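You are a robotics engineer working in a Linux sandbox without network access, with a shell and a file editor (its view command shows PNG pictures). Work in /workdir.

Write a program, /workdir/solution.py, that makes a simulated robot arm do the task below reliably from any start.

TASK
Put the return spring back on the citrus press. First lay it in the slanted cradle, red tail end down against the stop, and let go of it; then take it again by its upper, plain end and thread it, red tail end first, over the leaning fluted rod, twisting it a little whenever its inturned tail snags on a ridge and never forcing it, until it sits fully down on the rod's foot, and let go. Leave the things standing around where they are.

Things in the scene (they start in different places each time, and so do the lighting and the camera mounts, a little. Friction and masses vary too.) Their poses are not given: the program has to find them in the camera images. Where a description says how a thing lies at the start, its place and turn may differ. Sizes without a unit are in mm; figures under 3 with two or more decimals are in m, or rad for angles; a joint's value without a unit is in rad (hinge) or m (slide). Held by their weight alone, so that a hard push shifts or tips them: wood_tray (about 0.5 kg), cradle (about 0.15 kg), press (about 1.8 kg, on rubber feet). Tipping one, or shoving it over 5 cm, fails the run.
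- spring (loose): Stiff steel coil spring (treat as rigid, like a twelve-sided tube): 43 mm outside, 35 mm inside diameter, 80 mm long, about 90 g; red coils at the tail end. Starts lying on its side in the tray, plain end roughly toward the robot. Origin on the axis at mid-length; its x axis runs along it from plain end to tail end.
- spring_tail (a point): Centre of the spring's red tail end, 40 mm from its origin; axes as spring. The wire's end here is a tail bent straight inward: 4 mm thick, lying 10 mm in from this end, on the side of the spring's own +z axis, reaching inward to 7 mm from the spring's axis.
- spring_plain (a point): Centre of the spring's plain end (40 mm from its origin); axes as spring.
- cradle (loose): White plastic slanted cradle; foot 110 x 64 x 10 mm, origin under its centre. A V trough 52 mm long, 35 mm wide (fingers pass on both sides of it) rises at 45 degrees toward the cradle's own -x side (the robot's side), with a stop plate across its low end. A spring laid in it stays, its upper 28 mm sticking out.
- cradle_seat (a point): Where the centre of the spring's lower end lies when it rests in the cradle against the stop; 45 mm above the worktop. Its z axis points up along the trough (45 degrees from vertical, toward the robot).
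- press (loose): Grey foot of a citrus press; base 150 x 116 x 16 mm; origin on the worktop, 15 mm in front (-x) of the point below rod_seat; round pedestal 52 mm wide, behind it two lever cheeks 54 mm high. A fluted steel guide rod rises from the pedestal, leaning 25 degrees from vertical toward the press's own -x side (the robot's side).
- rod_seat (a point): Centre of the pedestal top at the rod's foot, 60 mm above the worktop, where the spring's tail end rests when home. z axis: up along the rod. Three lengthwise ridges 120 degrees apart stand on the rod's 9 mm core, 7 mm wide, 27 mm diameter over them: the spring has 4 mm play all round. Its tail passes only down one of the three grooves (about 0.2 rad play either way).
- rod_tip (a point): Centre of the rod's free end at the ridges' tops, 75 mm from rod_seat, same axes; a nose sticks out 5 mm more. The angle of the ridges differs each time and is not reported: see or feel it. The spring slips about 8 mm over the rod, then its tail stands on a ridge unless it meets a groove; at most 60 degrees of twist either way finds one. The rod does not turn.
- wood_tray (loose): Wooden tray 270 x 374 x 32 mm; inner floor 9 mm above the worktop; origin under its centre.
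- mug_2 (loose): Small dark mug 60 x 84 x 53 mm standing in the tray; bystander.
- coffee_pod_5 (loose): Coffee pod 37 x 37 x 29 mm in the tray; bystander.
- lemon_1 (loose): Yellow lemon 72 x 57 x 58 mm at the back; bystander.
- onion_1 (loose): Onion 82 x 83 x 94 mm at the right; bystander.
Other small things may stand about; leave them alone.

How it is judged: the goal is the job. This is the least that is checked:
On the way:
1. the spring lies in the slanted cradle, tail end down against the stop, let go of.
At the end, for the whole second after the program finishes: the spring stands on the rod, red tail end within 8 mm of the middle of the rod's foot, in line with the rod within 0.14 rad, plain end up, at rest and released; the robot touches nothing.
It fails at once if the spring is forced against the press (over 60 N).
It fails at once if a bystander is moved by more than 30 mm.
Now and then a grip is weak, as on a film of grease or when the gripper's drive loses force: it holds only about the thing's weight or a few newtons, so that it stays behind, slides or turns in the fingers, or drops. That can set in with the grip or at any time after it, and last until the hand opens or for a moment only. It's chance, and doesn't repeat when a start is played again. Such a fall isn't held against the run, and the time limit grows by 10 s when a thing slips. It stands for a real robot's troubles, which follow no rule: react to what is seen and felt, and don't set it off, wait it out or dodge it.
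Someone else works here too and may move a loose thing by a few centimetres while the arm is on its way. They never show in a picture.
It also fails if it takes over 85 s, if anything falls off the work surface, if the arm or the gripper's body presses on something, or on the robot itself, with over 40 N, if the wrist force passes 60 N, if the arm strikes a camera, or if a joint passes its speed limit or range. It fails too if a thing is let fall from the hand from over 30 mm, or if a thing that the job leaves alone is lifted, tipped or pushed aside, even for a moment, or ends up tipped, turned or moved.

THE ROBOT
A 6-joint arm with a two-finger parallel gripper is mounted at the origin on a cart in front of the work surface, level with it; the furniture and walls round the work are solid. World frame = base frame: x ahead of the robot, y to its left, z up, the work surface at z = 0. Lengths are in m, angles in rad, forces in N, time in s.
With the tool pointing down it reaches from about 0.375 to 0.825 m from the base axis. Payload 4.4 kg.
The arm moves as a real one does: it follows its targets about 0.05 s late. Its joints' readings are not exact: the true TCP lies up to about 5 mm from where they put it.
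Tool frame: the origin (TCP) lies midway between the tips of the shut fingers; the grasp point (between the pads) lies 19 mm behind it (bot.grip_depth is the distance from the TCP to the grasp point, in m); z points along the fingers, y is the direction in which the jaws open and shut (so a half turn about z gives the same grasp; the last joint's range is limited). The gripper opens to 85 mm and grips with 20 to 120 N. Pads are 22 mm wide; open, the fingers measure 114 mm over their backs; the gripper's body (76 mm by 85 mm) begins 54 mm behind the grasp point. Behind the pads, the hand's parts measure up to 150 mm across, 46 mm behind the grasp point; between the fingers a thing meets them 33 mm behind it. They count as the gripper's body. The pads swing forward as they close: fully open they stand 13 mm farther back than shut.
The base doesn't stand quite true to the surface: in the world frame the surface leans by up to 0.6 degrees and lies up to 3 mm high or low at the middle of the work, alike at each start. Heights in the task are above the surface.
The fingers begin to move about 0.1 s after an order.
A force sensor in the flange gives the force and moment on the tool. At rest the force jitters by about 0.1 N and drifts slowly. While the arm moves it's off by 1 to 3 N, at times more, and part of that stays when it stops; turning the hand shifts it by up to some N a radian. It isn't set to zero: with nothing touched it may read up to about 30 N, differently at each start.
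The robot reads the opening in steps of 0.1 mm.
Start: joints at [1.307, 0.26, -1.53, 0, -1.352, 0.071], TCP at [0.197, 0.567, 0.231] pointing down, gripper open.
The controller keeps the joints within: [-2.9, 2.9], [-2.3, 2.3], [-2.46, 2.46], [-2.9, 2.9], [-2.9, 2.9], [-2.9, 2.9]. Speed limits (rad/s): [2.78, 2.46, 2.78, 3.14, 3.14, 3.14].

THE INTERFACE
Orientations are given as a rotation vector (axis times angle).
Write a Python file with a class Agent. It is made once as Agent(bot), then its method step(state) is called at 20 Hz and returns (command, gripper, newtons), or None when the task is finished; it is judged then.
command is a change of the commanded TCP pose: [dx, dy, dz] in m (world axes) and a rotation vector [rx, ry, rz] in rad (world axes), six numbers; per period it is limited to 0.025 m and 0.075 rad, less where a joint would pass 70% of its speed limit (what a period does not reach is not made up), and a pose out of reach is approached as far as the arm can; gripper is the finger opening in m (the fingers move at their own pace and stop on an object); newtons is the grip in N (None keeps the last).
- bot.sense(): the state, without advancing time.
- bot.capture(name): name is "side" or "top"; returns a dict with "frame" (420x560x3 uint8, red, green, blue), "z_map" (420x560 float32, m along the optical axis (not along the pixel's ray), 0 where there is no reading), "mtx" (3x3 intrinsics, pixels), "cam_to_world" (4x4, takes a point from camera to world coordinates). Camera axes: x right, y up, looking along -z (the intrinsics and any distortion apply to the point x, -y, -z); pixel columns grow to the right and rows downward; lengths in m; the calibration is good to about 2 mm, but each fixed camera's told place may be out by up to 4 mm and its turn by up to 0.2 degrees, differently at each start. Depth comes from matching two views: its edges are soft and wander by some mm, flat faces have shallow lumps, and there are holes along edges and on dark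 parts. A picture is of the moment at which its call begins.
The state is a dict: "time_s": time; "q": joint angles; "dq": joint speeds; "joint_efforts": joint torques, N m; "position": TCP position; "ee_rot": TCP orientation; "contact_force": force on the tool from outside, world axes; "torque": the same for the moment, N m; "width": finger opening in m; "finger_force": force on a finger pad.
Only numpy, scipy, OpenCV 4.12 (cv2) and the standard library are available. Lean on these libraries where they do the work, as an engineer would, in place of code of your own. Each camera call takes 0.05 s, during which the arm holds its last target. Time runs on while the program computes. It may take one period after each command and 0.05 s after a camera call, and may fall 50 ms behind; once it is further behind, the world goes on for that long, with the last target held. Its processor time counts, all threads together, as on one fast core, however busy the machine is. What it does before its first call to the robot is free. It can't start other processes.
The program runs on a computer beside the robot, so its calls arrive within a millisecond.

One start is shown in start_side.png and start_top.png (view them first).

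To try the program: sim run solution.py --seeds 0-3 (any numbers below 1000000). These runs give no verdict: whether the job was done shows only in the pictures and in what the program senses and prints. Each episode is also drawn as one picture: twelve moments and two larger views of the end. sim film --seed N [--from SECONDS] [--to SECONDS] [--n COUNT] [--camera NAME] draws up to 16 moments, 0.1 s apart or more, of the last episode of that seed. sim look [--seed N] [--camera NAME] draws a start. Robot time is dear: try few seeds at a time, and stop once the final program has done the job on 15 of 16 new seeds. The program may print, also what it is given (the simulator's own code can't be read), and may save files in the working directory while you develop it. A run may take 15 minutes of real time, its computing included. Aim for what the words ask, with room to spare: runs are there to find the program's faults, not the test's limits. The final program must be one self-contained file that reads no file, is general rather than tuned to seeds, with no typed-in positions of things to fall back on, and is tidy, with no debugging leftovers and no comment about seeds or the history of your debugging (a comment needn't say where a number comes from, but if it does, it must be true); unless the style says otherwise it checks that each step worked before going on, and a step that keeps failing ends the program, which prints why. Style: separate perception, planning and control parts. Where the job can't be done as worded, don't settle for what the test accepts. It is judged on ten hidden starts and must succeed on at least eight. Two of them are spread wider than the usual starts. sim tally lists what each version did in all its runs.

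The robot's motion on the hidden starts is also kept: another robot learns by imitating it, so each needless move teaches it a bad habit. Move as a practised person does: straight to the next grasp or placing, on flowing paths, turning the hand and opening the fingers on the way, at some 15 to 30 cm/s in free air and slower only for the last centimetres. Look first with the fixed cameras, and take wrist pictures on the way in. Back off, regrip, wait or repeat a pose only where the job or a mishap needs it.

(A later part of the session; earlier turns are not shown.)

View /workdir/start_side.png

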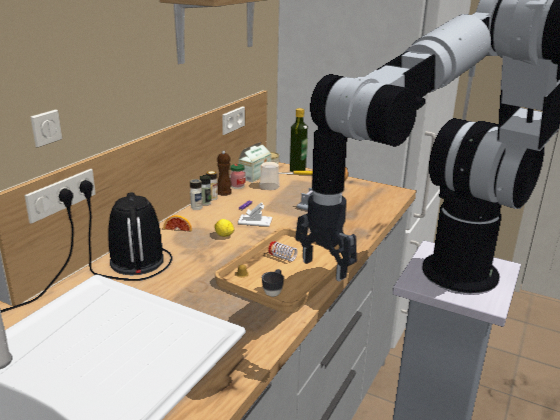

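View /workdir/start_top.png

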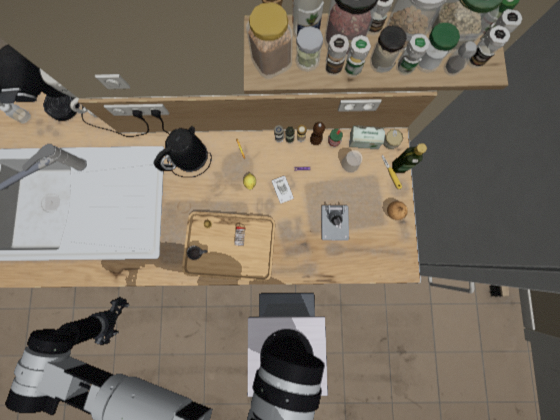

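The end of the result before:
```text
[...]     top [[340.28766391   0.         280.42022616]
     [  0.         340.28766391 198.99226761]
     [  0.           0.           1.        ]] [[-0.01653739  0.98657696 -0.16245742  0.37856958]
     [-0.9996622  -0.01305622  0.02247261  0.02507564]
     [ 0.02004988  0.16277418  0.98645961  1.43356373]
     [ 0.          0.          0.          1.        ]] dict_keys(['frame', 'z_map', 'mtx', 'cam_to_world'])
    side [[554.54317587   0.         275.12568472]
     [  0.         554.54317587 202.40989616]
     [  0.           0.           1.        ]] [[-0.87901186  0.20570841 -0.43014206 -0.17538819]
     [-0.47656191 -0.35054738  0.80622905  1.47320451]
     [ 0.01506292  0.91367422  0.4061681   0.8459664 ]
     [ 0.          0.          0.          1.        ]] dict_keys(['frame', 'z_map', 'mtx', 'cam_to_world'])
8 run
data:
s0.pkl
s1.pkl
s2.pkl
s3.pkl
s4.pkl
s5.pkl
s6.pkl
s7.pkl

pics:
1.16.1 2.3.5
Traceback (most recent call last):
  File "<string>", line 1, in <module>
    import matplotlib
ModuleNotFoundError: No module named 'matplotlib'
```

```bash
cd /workdir; cat > dev/u.py <<'E'
import numpy as np, cv2, pickle
def load(k): return pickle.load(open(f'/workdir/data/s{k}.pkl','rb'))
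def cloud(c,z=None):
    z=c['z_map'] if z is None else z
    K=c['mtx'];v,u=np.mgrid[:420,:560]
    p=np.stack([(u-K[0,2])/K[0,0]*z,-(v-K[1,2])/K[1,1]*z,-z],-1)
    T=c['cam_to_world'];return p@T[:3,:3].T+T[:3,3]
def proj(c,P):
    T=c['cam_to_world'];K=c['mtx'];p=(np.asarray(P)-T[:3,3])@T[:3,:3]
    return np.stack([K[0,2]+K[0,0]*p[...,0]/-p[...,2],K[1,2]+K[1,1]*p[...,1]/p[...,2]],-1)
def hm(c,lo=-.01,hi=.14):
    h=cloud(c)[...,2];im=cv2.applyColorMap(np.clip((h-lo)/(hi-lo)*255,0,255).astype('u1'),cv2.COLORMAP_TURBO);im[c['z_map']==0]=0;return im
def up(im,s): return cv2.resize(im,None,fx=s,fy=s,interpolation=cv2.INTER_NEAREST)
E
cat > dev/v.py <<'E'
from u import *
d=load(0)
c=d['top'][0];r=np.s_[150:290,175:375]
cv2.imwrite('../a.png',np.vstack([up(c['frame'][r][...,::-1],6),up(hm(c)[r],6)]))
c=d['side'][0];r=np.s_[170:310,190:390]
cv2.imwrite('../b.png',np.vstack([up(c['frame'][r][...,::-1],6),up(hm(c)[r],6)]))
ims=[load(k)['top'][0]['frame'][120:300,150:430,::-1] for k in range(8)]
cv2.imwrite('../c.png',up(np.vstack([np.hstack(ims[i:i+2]) for i in range(0,8,2)]),2))
for n in('top','side'):
  z=np.array([c['z_map'] for c in d[n]]);ok=(z>0).all(0);print(np.median(z.std(0)[ok]),np.array([c['frame'] for c in d[n]]).std(0).mean())
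E
cd dev; python3 v.py
```

View /workdir/a.png

View /workdir/b.png

View /workdir/c.png

```text
0.0026252205 0.947155863826045
0.0037238048 1.4633261811383362
```

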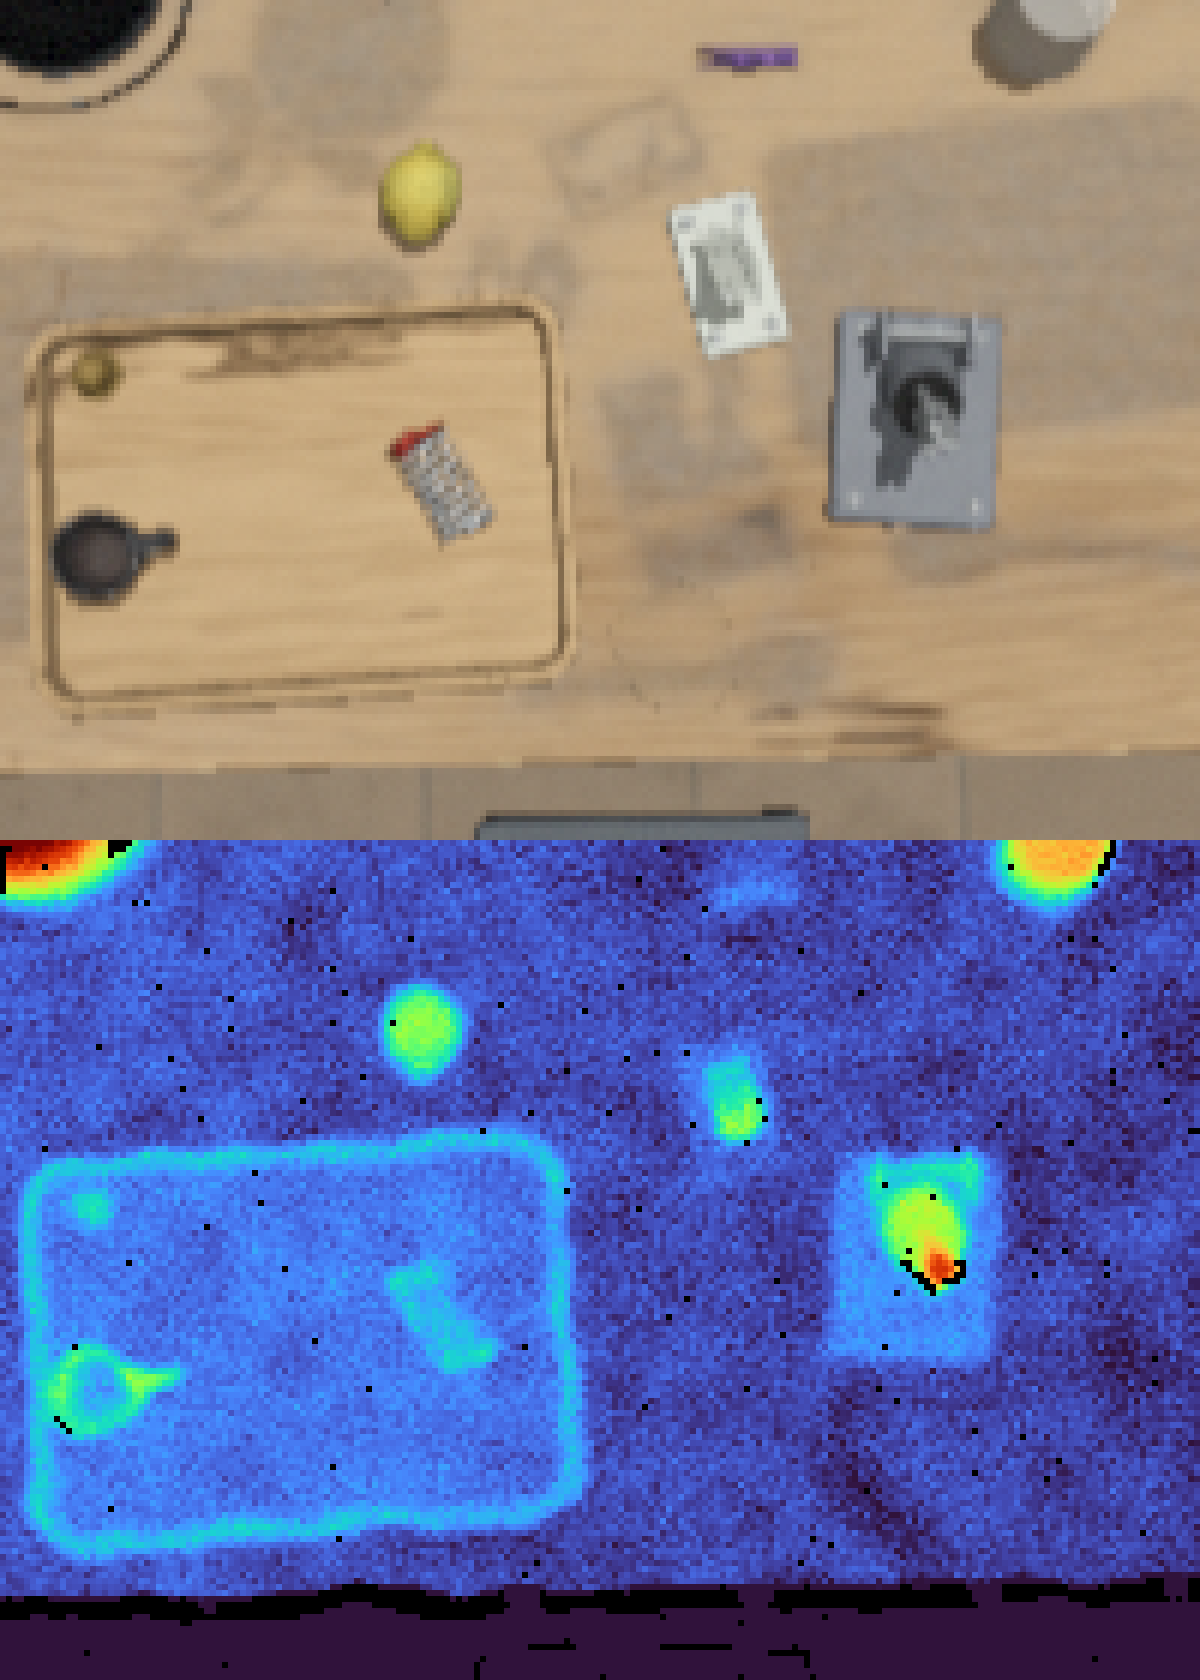

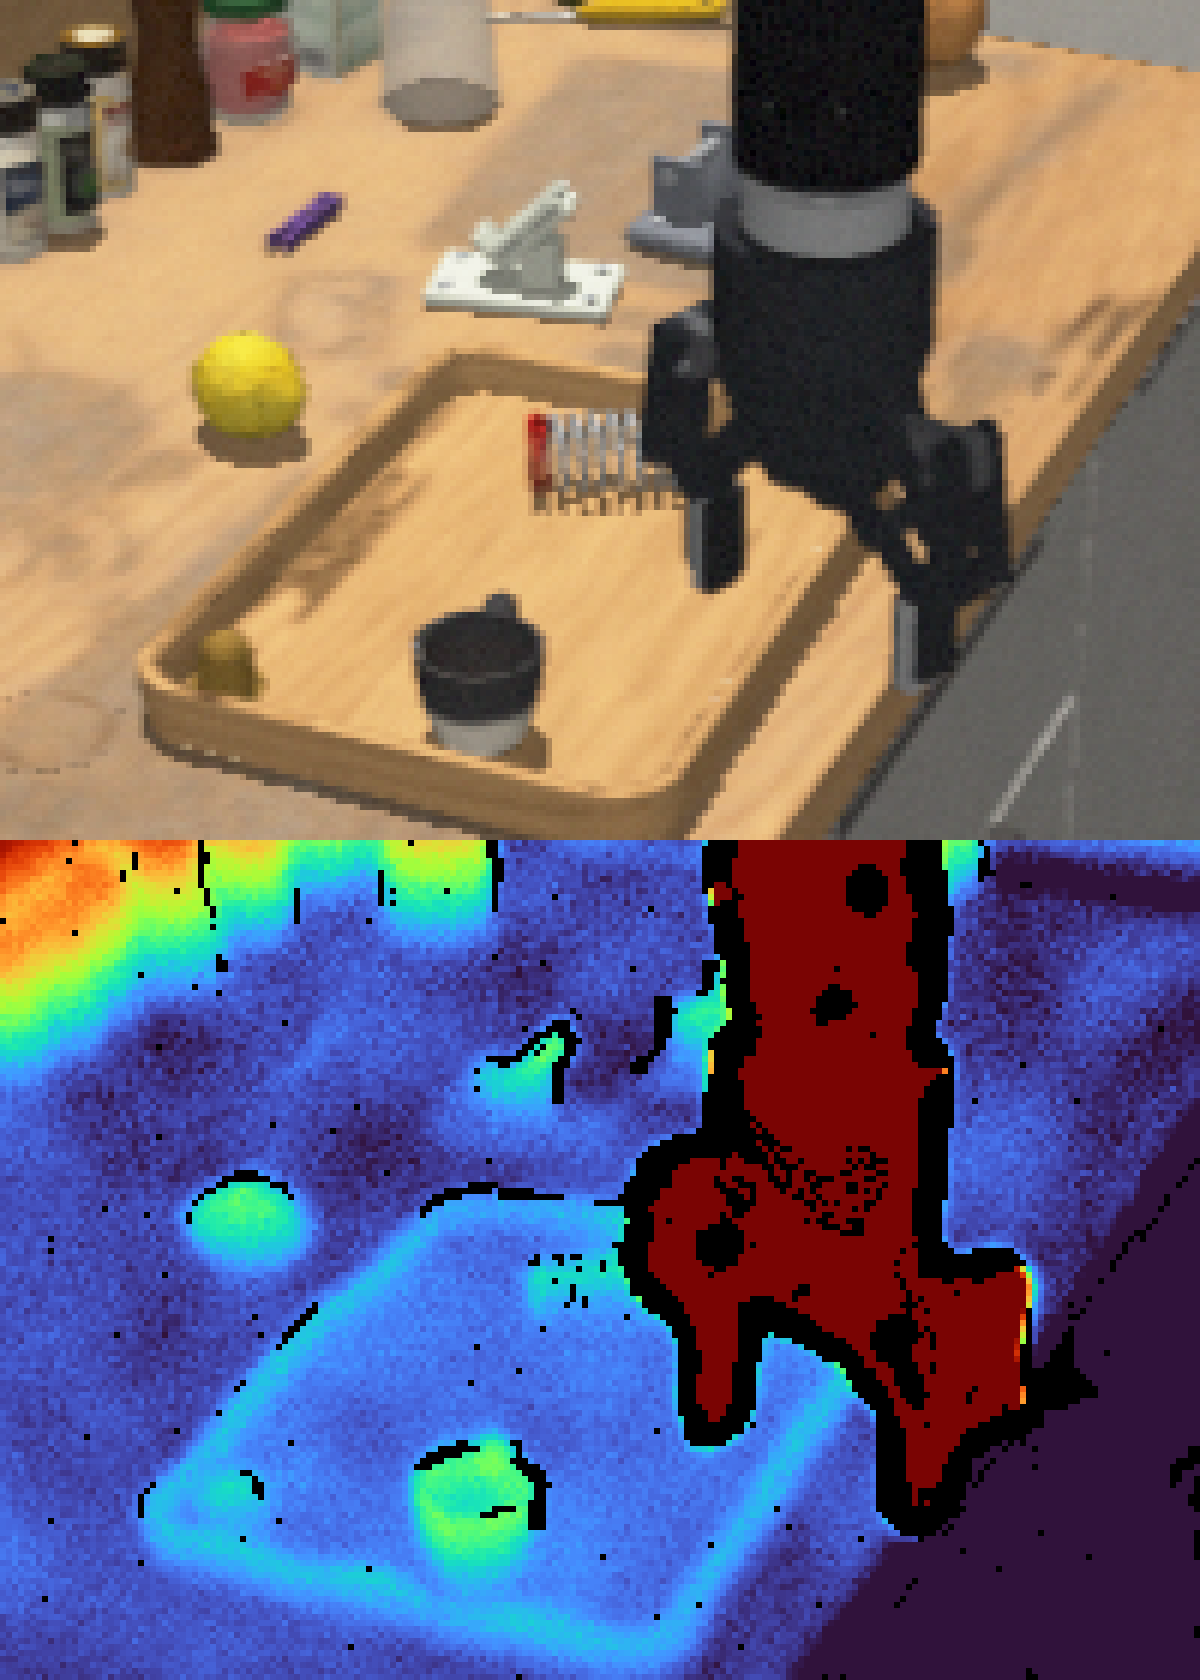

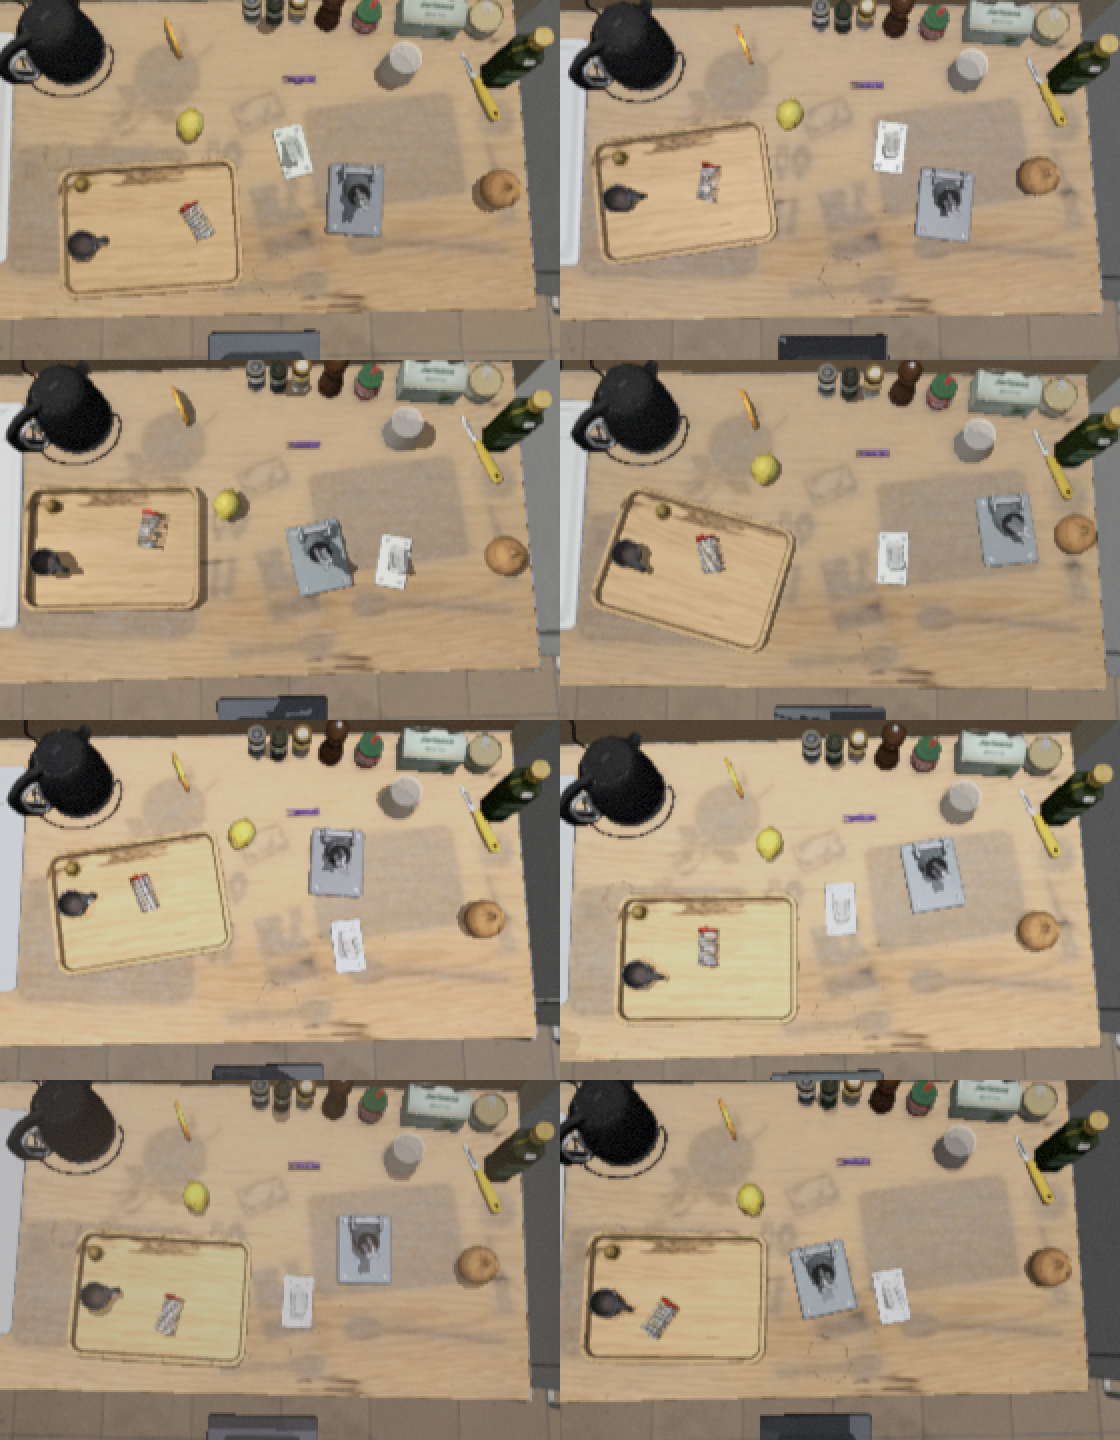

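```bash
cd /workdir; cat > dev/kin.py <<'E'
import numpy as np, pickle
from scipy.spatial.transform import Rotation as R
class Agent:
    def __init__(s,bot):
        s.bot=bot; s.log=[]; s.caps=[]; st=bot.sense(); s.p=st['position'].copy(); s.r=R.from_rotvec(st['ee_rot']); s.g=s.run(); s.w=.085
    def go(s,p,r,T):
        p0,r0=s.p.copy(),s.r; dv=(r*r0.inv()).as_rotvec(); n=int(T/.05)
        for i in range(1,n+1):
            t=i/n;t=t*t*(3-2*t)
            pn=p0+(np.array(p)-p0)*t; rn=R.from_rotvec(dv*t)*r0
            c=np.r_[pn-s.p,(rn*s.r.inv()).as_rotvec()]; s.p,s.r=pn,rn
            yield c
        for i in range(12): yield np.zeros(6)
        s.caps.append((s.bot.sense(),s.bot.capture('top'),s.bot.capture('side')))
    def run(s):
        D=lambda yaw,tilt,roll=0,tw=0:R.from_euler('z',yaw)*R.from_euler('y',-tilt)*R.from_euler('x',np.pi+roll)*R.from_euler('z',tw)
        yield from s.go([.5,.2,.2],D(0,0),2.5)
        s.w=.043
        yield from s.go([.5,.2,.2],D(0,.5),1.5)
        yield from s.go([.55,-.1,.22],D(.2,-.4,.2),2.5)
        s.w=0
        yield from s.go([.55,-.2,.22],D(0,.43,0,.8),2.5)
        s.w=.085
        yield from s.go([.55,-.2,.22],D(0,.43,0,-.8),2.5)
        yield from s.go([.4,.5,.25],D(.8,0,0,0),3.5)
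    def step(s,st):
        s.log.append((st,s.p.copy(),s.r.as_rotvec()))
        try: return next(s.g),s.w,40
        except StopIteration:
            pickle.dump((s.log,s.caps),open('/workdir/data/kin.pkl','wb')); return None
E
sim run dev/kin.py --seeds 0; ls pics; sim look --seed 0 --camera foo
```

```text
seed 0: ran (20.5 s)
  peaks (forces smoothed over 0.04 s; joint_speed as a share of its limit): {'wrist_N': 0.76, 'joint_speed': 0.3}
seed 0 drawn, picture: /workdir/pics/film_9_0.png
1 run
film_9_0.png
refused: cameras: side, top
```

View /workdir/pics/film_9_0.png

```bash
cd /workdir/dev; cat > fk.py <<'E'
from u import *
from scipy.spatial.transform import Rotation as R
from scipy.optimize import least_squares
np.set_printoptions(precision=4,suppress=True,linewidth=160)
log,caps=pickle.load(open('../data/kin.pkl','rb'))
Q=np.array([l[0]['q'] for l in log]);P=np.array([l[0]['position'] for l in log]);Ro=R.from_rotvec([l[0]['ee_rot'] for l in log])
print(Q.min(0),Q.max(0))
import itertools
best=[]
ax=np.eye(3)
# zero pose: upright
for a4 in (0,2):
 for sg in itertools.product((1,-1),repeat=5):
  A=[ax[2],ax[1]*sg[0],ax[1]*sg[1],ax[a4]*sg[2],ax[1]*sg[3],ax[a4]*sg[4]]
  r=R.identity(len(Q))
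  for i in range(6): r=r*R.from_rotvec(Q[:,i:i+1]*A[i])
  t=r.inv()*Ro; best.append(((t*t.mean().inv()).magnitude().max(),A,t.mean().as_matrix()))
best.sort(key=lambda b:b[0]);print(best[0],best[1][0]);A=best[0][1]
r=R.identity(len(Q));M=[]
for i in range(6): r=r*R.from_rotvec(Q[:,i:i+1]*A[i]);M.append(r.as_matrix())
M=np.concatenate(M,2).reshape(-1,18);x=np.linalg.lstsq(M,P.ravel(),rcond=1e-6)[0];print(x.reshape(6,3),np.abs(M@x-P.ravel()).max())
for i in range(0,len(log),6):
  s,p,r=log[i];print('%.2f'%s['time_s'],(s['position']-p)*1e3,s['contact_force'],s['torque'],'%.4f'%s['width'],s['finger_force'])
ims=[np.hstack([c[1]['frame'][100:380,150:430],c[2]['frame'][70:350,150:430]])[...,::-1] for c in caps]
cv2.imwrite('../a.png',cv2.resize(np.vstack([np.hstack(ims[i:i+2]) for i in (0,2,4)]),None,fx=1.7,fy=1.7))
E
python3 fk.py
```

View /workdir/a.png

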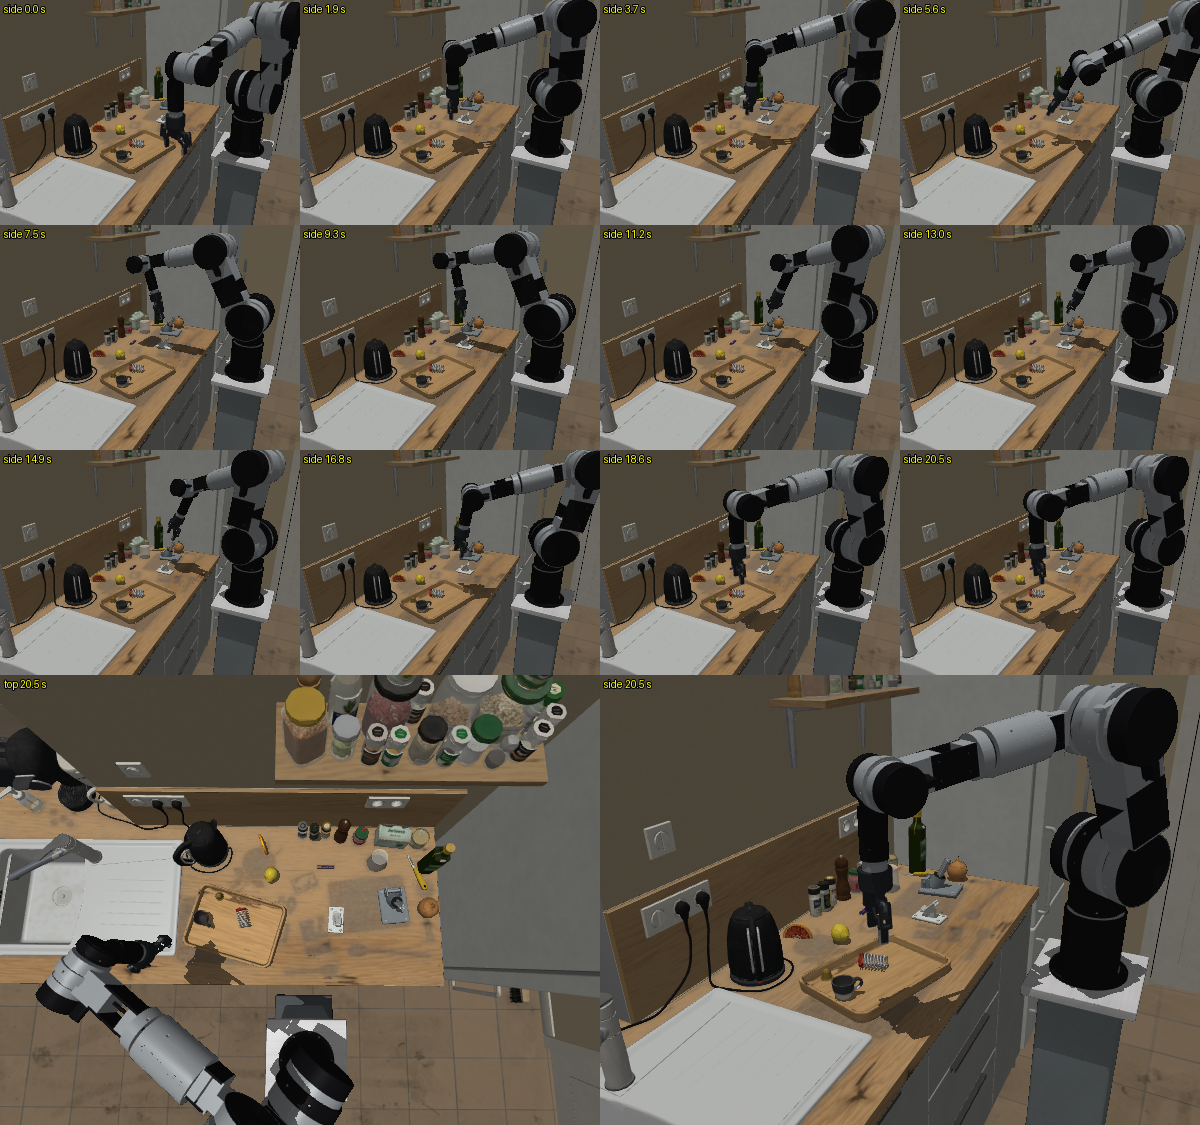

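```text
[-0.3726 -0.2821 -2.2645 -0.4241 -1.8106 -1.2714] [ 1.3072  0.6004 -1.1727  0.205  -0.7842  0.8975]
(np.float64(1.3536886970215702e-15), [array([0., 0., 1.]), array([0., 1., 0.]), array([-0., -1., -0.]), array([0., 0., 1.]), array([-0., -1., -0.]), array([0., 0., 1.])], array([[-1.    , -0.0001, -0.    ],
       [ 0.0001, -1.    ,  0.    ],
       [-0.    , -0.    ,  1.    ]])) 0.5087543522272938
[[-0.      0.007   0.3451]
 [ 0.      0.007   0.3758]
 [-0.      0.007   0.2571]
 [ 0.     -0.0319  0.2571]
 [-0.     -0.0319  0.1826]
 [ 0.      0.      0.1826]] 8.049116928532385e-16
0.00 [0. 0. 0.] [  4.5825   8.5818 -14.3601] [ 0.2155 -0.2729 -0.0928] 0.0854 0.0
0.30 [-5.2117  6.3148  0.705 ] [  3.6579   9.0681 -13.8206] [ 0.2413 -0.2337 -0.0859] 0.0850 0.0
0.60 [-6.0664  7.3341  2.2592] [  4.6543   8.3171 -14.2283] [ 0.1946 -0.2802 -0.075 ] 0.0850 0.0
0.90 [-7.8207  9.2818  2.6642] [  6.3826   7.213  -14.7577] [ 0.1716 -0.3129 -0.0984] 0.0850 0.0
1.20 [-8.8265  9.9011  3.219 ] [  9.8176   7.8398 -14.9757] [ 0.1006 -0.3394 -0.1024] 0.0850 0.0
1.50 [-8.7196  9.1968  3.3043] [ 10.4258   6.5346 -14.4931] [ 0.0504 -0.3759 -0.104 ] 0.0850 0.0
1.80 [-8.9239  6.1816  4.6492] [ 10.4013   3.918  -14.5562] [-0.0387 -0.3665 -0.1117] 0.0850 0.0
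2.10 [-9.0865  1.8172  1.0675] [ 11.259    1.9933 -13.8316] [-0.0883 -0.374  -0.1221] 0.0850 0.0
2.40 [-2.2995  0.8835  1.033 ] [ 11.8673   1.2804 -15.0268] [-0.1129 -0.3917 -0.126 ] 0.0850 0.0
2.70 [-0.2769 -0.3744 -0.7035] [ 11.8279   1.3752 -14.5287] [-0.1104 -0.3899 -0.1071] 0.0850 0.0
3.00 [-0.2748 -0.3778 -0.7031] [ 11.8065   0.9943 -14.5396] [-0.1123 -0.3596 -0.1007] 0.0850 0.0
3.40 [5.1395 1.5599 2.5658] [ 11.5639   0.9814 -13.7369] [-0.0899 -0.3489 -0.0929] 0.0727 0.0
3.70 [2.0288 1.1378 2.5217] [ 11.8001   0.9914 -13.464 ] [-0.0962 -0.2402 -0.1025] 0.0430 0.0
4.00 [2.4272 1.7631 4.7628] [ 11.0861   1.812  -12.3062] [-0.0882 -0.0721 -0.0724] 0.0430 0.0
4.30 [1.5779 1.8871 5.3609] [ 11.7775   1.0465 -11.0847] [-0.0726  0.102  -0.0824] 0.0430 0.0
4.60 [0.4396 1.6658 4.8643] [ 11.2787   1.4755 -10.1126] [-0.0589  0.2006 -0.1071] 0.0430 0.0
4.90 [-0.3405  0.7905  2.2543] [11.2433  1.1839 -9.9572] [-0.0727  0.198  -0.0683] 0.0430 0.0
5.20 [-1.1076  0.2148 -1.1951] [ 10.6718   0.9523 -10.0128] [-0.0634  0.2002 -0.0746] 0.0430 0.0
5.60 [-0.2714  4.428  -0.0618] [ 10.2838   1.7799 -10.0786] [-0.026   0.2406 -0.0459] 0.0430 0.0
5.90 [0.3676 7.7202 1.5161] [10.7705  0.3242 -9.8115] [-0.0801  0.1524 -0.0732] 0.0430 0.0
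6.20 [0.4633 8.4687 2.0833] [ 11.2421   1.7721 -11.1859] [-0.102  -0.0148 -0.0958] 0.0430 0.0
6.50 [0.3942 8.0973 1.5716] [  9.9862   1.5374 -13.5423] [-0.1495 -0.1676 -0.1107] 0.0430 0.0
6.80 [0.1575 7.3573 0.3037] [ 11.0057   1.8458 -14.7541] [-0.1598 -0.3754 -0.1333] 0.0430 0.0
7.10 [ 0.2572  6.5594 -0.8805] [ 11.4836   2.8798 -14.8222] [-0.2079 -0.5416 -0.1649] 0.0430 0.0
7.40 [ 1.0514  7.1846 -2.1102] [ 10.608    2.876  -15.6608] [-0.2583 -0.7093 -0.1484] 0.0430 0.0
7.70 [ 2.2171  4.0397 -3.1249] [ 10.4692   3.1892 -17.958 ] [-0.2433 -0.7997 -0.1758] 0.0430 0.0
8.00 [ 1.3032  0.4276 -1.7653] [ 10.0797   2.9477 -17.7991] [-0.2367 -0.815  -0.1933] 0.0430 0.0
8.30 [1.2584 0.2077 1.2455] [ 10.3792   2.8387 -17.4575] [-0.2207 -0.801  -0.1778] 0.0430 0.0
8.70 [1.0556 0.6205 1.609 ] [ 10.4516   2.705  -17.3885] [-0.2449 -0.8166 -0.1726] 0.0430 0.0
9.00 [-0.9862  0.8636 -0.2924] [ 10.4023   2.2281 -16.9577] [-0.2642 -0.7691 -0.1713] 0.0007 0.0
9.30 [-0.1028  1.4847  2.3054] [ 11.1372   1.3803 -17.1696] [-0.3074 -0.6714 -0.1794] 0.0000 0.0
9.60 [-0.2325  1.8031  2.3393] [ 12.8004  -0.6536 -14.5443] [-0.353  -0.4746 -0.1669] 0.0000 0.0
9.90 [-0.3464  1.783   2.9941] [ 11.0189  -0.8249 -14.7721] [-0.3562 -0.2784 -0.1625] 0.0000 0.0
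10.20 [-0.6424  1.5898  3.4118] [ 10.8152  -2.443  -14.0659] [-0.3466 -0.0603 -0.171 ] 0.0000 0.0
10.50 [-0.9901  1.2255  3.6401] [ 10.7641  -4.6105 -11.6316] [-0.2913  0.1122 -0.1631] 0.0000 0.0
10.80 [-1.1106  1.4226  3.5669] [  9.4862  -5.8105 -11.5079] [-0.2433  0.2137 -0.1725] 0.0000 0.0
11.10 [-0.4156  0.8379  1.4818] [  9.4527  -6.2138 -11.6541] [-0.2351  0.2893 -0.1733] 0.0000 0.0
11.40 [-0.4986  0.1447  1.2695] [  9.1633  -5.6564 -11.4756] [-0.2191  0.2834 -0.1701] 0.0000 0.0
11.70 [-0.8721  0.1304 -0.3198] [  9.643   -5.7062 -11.3758] [-0.2336  0.2618 -0.1747] 0.0000 0.0
12.10 [-0.9786  0.1309 -0.7647] [  9.8396  -5.2918 -11.2899] [-0.2154  0.2673 -0.1598] 0.0282 0.0
12.40 [-0.9795  0.1424 -0.7765] [  9.7955  -3.6769 -11.6039] [-0.18    0.2174 -0.1394] 0.0723 0.0
12.70 [-0.9722  0.1322 -0.7626] [ 11.1039  -2.6865 -10.5646] [-0.1418  0.1614 -0.1352] 0.0850 0.0
13.00 [-0.9773  0.1337 -0.7714] [ 11.6984  -0.0011 -10.1824] [-0.0588  0.1082 -0.0892] 0.0850 0.0
13.30 [-0.9837  0.1334 -0.7754] [ 11.4714   2.7979 -11.219 ] [-0.0109  0.1083 -0.0605] 0.0850 0.0
13.60 [-0.9725  0.127  -0.7579] [  9.8408   5.1593 -11.6365] [ 0.0401  0.1022 -0.024 ] 0.0850 0.0
13.90 [-0.9731  0.1326 -0.7642] [  8.0215   6.3275 -11.4019] [0.1165 0.1437 0.    ] 0.0850 0.0
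14.20 [-0.983   0.1292 -0.7727] [  7.9822   7.256  -11.9192] [ 0.1422  0.1344 -0.0008] 0.0850 0.0
14.50 [-0.2074 -0.1703  0.273 ] [  7.936    7.5511 -11.7391] [ 0.1399  0.1452 -0.003 ] 0.0850 0.0
14.80 [ 0.3338 -0.3823  1.0112] [  7.7065   6.9879 -12.469 ] [0.1188 0.1341 0.0076] 0.0850 0.0
15.20 [ 2.6016 -4.5864  0.701 ] [  7.7809   6.107  -12.0832] [ 0.0753  0.1551 -0.001 ] 0.0850 0.0
15.50 [ 3.7058 -7.0931  0.0664] [  8.1916   6.4003 -11.8075] [ 0.114   0.1253 -0.0036] 0.0850 0.0
15.80 [  4.8252 -10.0091   2.0378] [  8.4299   7.3101 -12.2546] [ 0.1004  0.0806 -0.0235] 0.0850 0.0
16.10 [  4.8993 -11.7485   2.1631] [  8.8793   6.5126 -12.6061] [ 0.114   0.0361 -0.0422] 0.0850 0.0
16.40 [  2.6751 -12.9118   0.2752] [  6.7146   5.9038 -12.2083] [ 0.1104 -0.0312 -0.031 ] 0.0850 0.0
16.70 [  0.3262 -14.1138   0.5123] [  7.2746   8.1246 -13.138 ] [ 0.1269 -0.0757 -0.0426] 0.0850 0.0
17.00 [ -0.003  -14.6791  -0.3955] [  7.7801   6.7448 -13.4886] [ 0.1181 -0.1223 -0.0677] 0.0850 0.0
17.30 [  1.4527 -15.6584   0.1698] [  6.6042   7.6648 -13.6876] [ 0.1376 -0.1729 -0.077 ] 0.0850 0.0
17.60 [  1.383  -13.7808   0.0306] [  8.1149   7.9432 -15.6185] [ 0.1312 -0.2426 -0.0852] 0.0850 0.0
17.90 [  1.203  -10.7383   0.058 ] [  8.1451   8.2378 -14.584 ] [ 0.1223 -0.2955 -0.0847] 0.0850 0.0
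18.20 [ 0.8027 -6.5759  0.0602] [  7.4636   6.0766 -15.1931] [ 0.1155 -0.3263 -0.0854] 0.0850 0.0
18.50 [0.5041 0.0957 0.415 ] [  7.8324   7.2023 -14.2324] [ 0.1417 -0.3286 -0.0939] 0.0850 0.0
18.80 [0.1283 0.5782 0.0999] [  7.9402   7.2071 -14.6586] [ 0.1138 -0.3489 -0.1004] 0.0850 0.0
19.10 [0.0057 0.6099 0.0769] [  8.3029   6.9754 -14.4558] [ 0.1086 -0.3454 -0.1072] 0.0850 0.0
```

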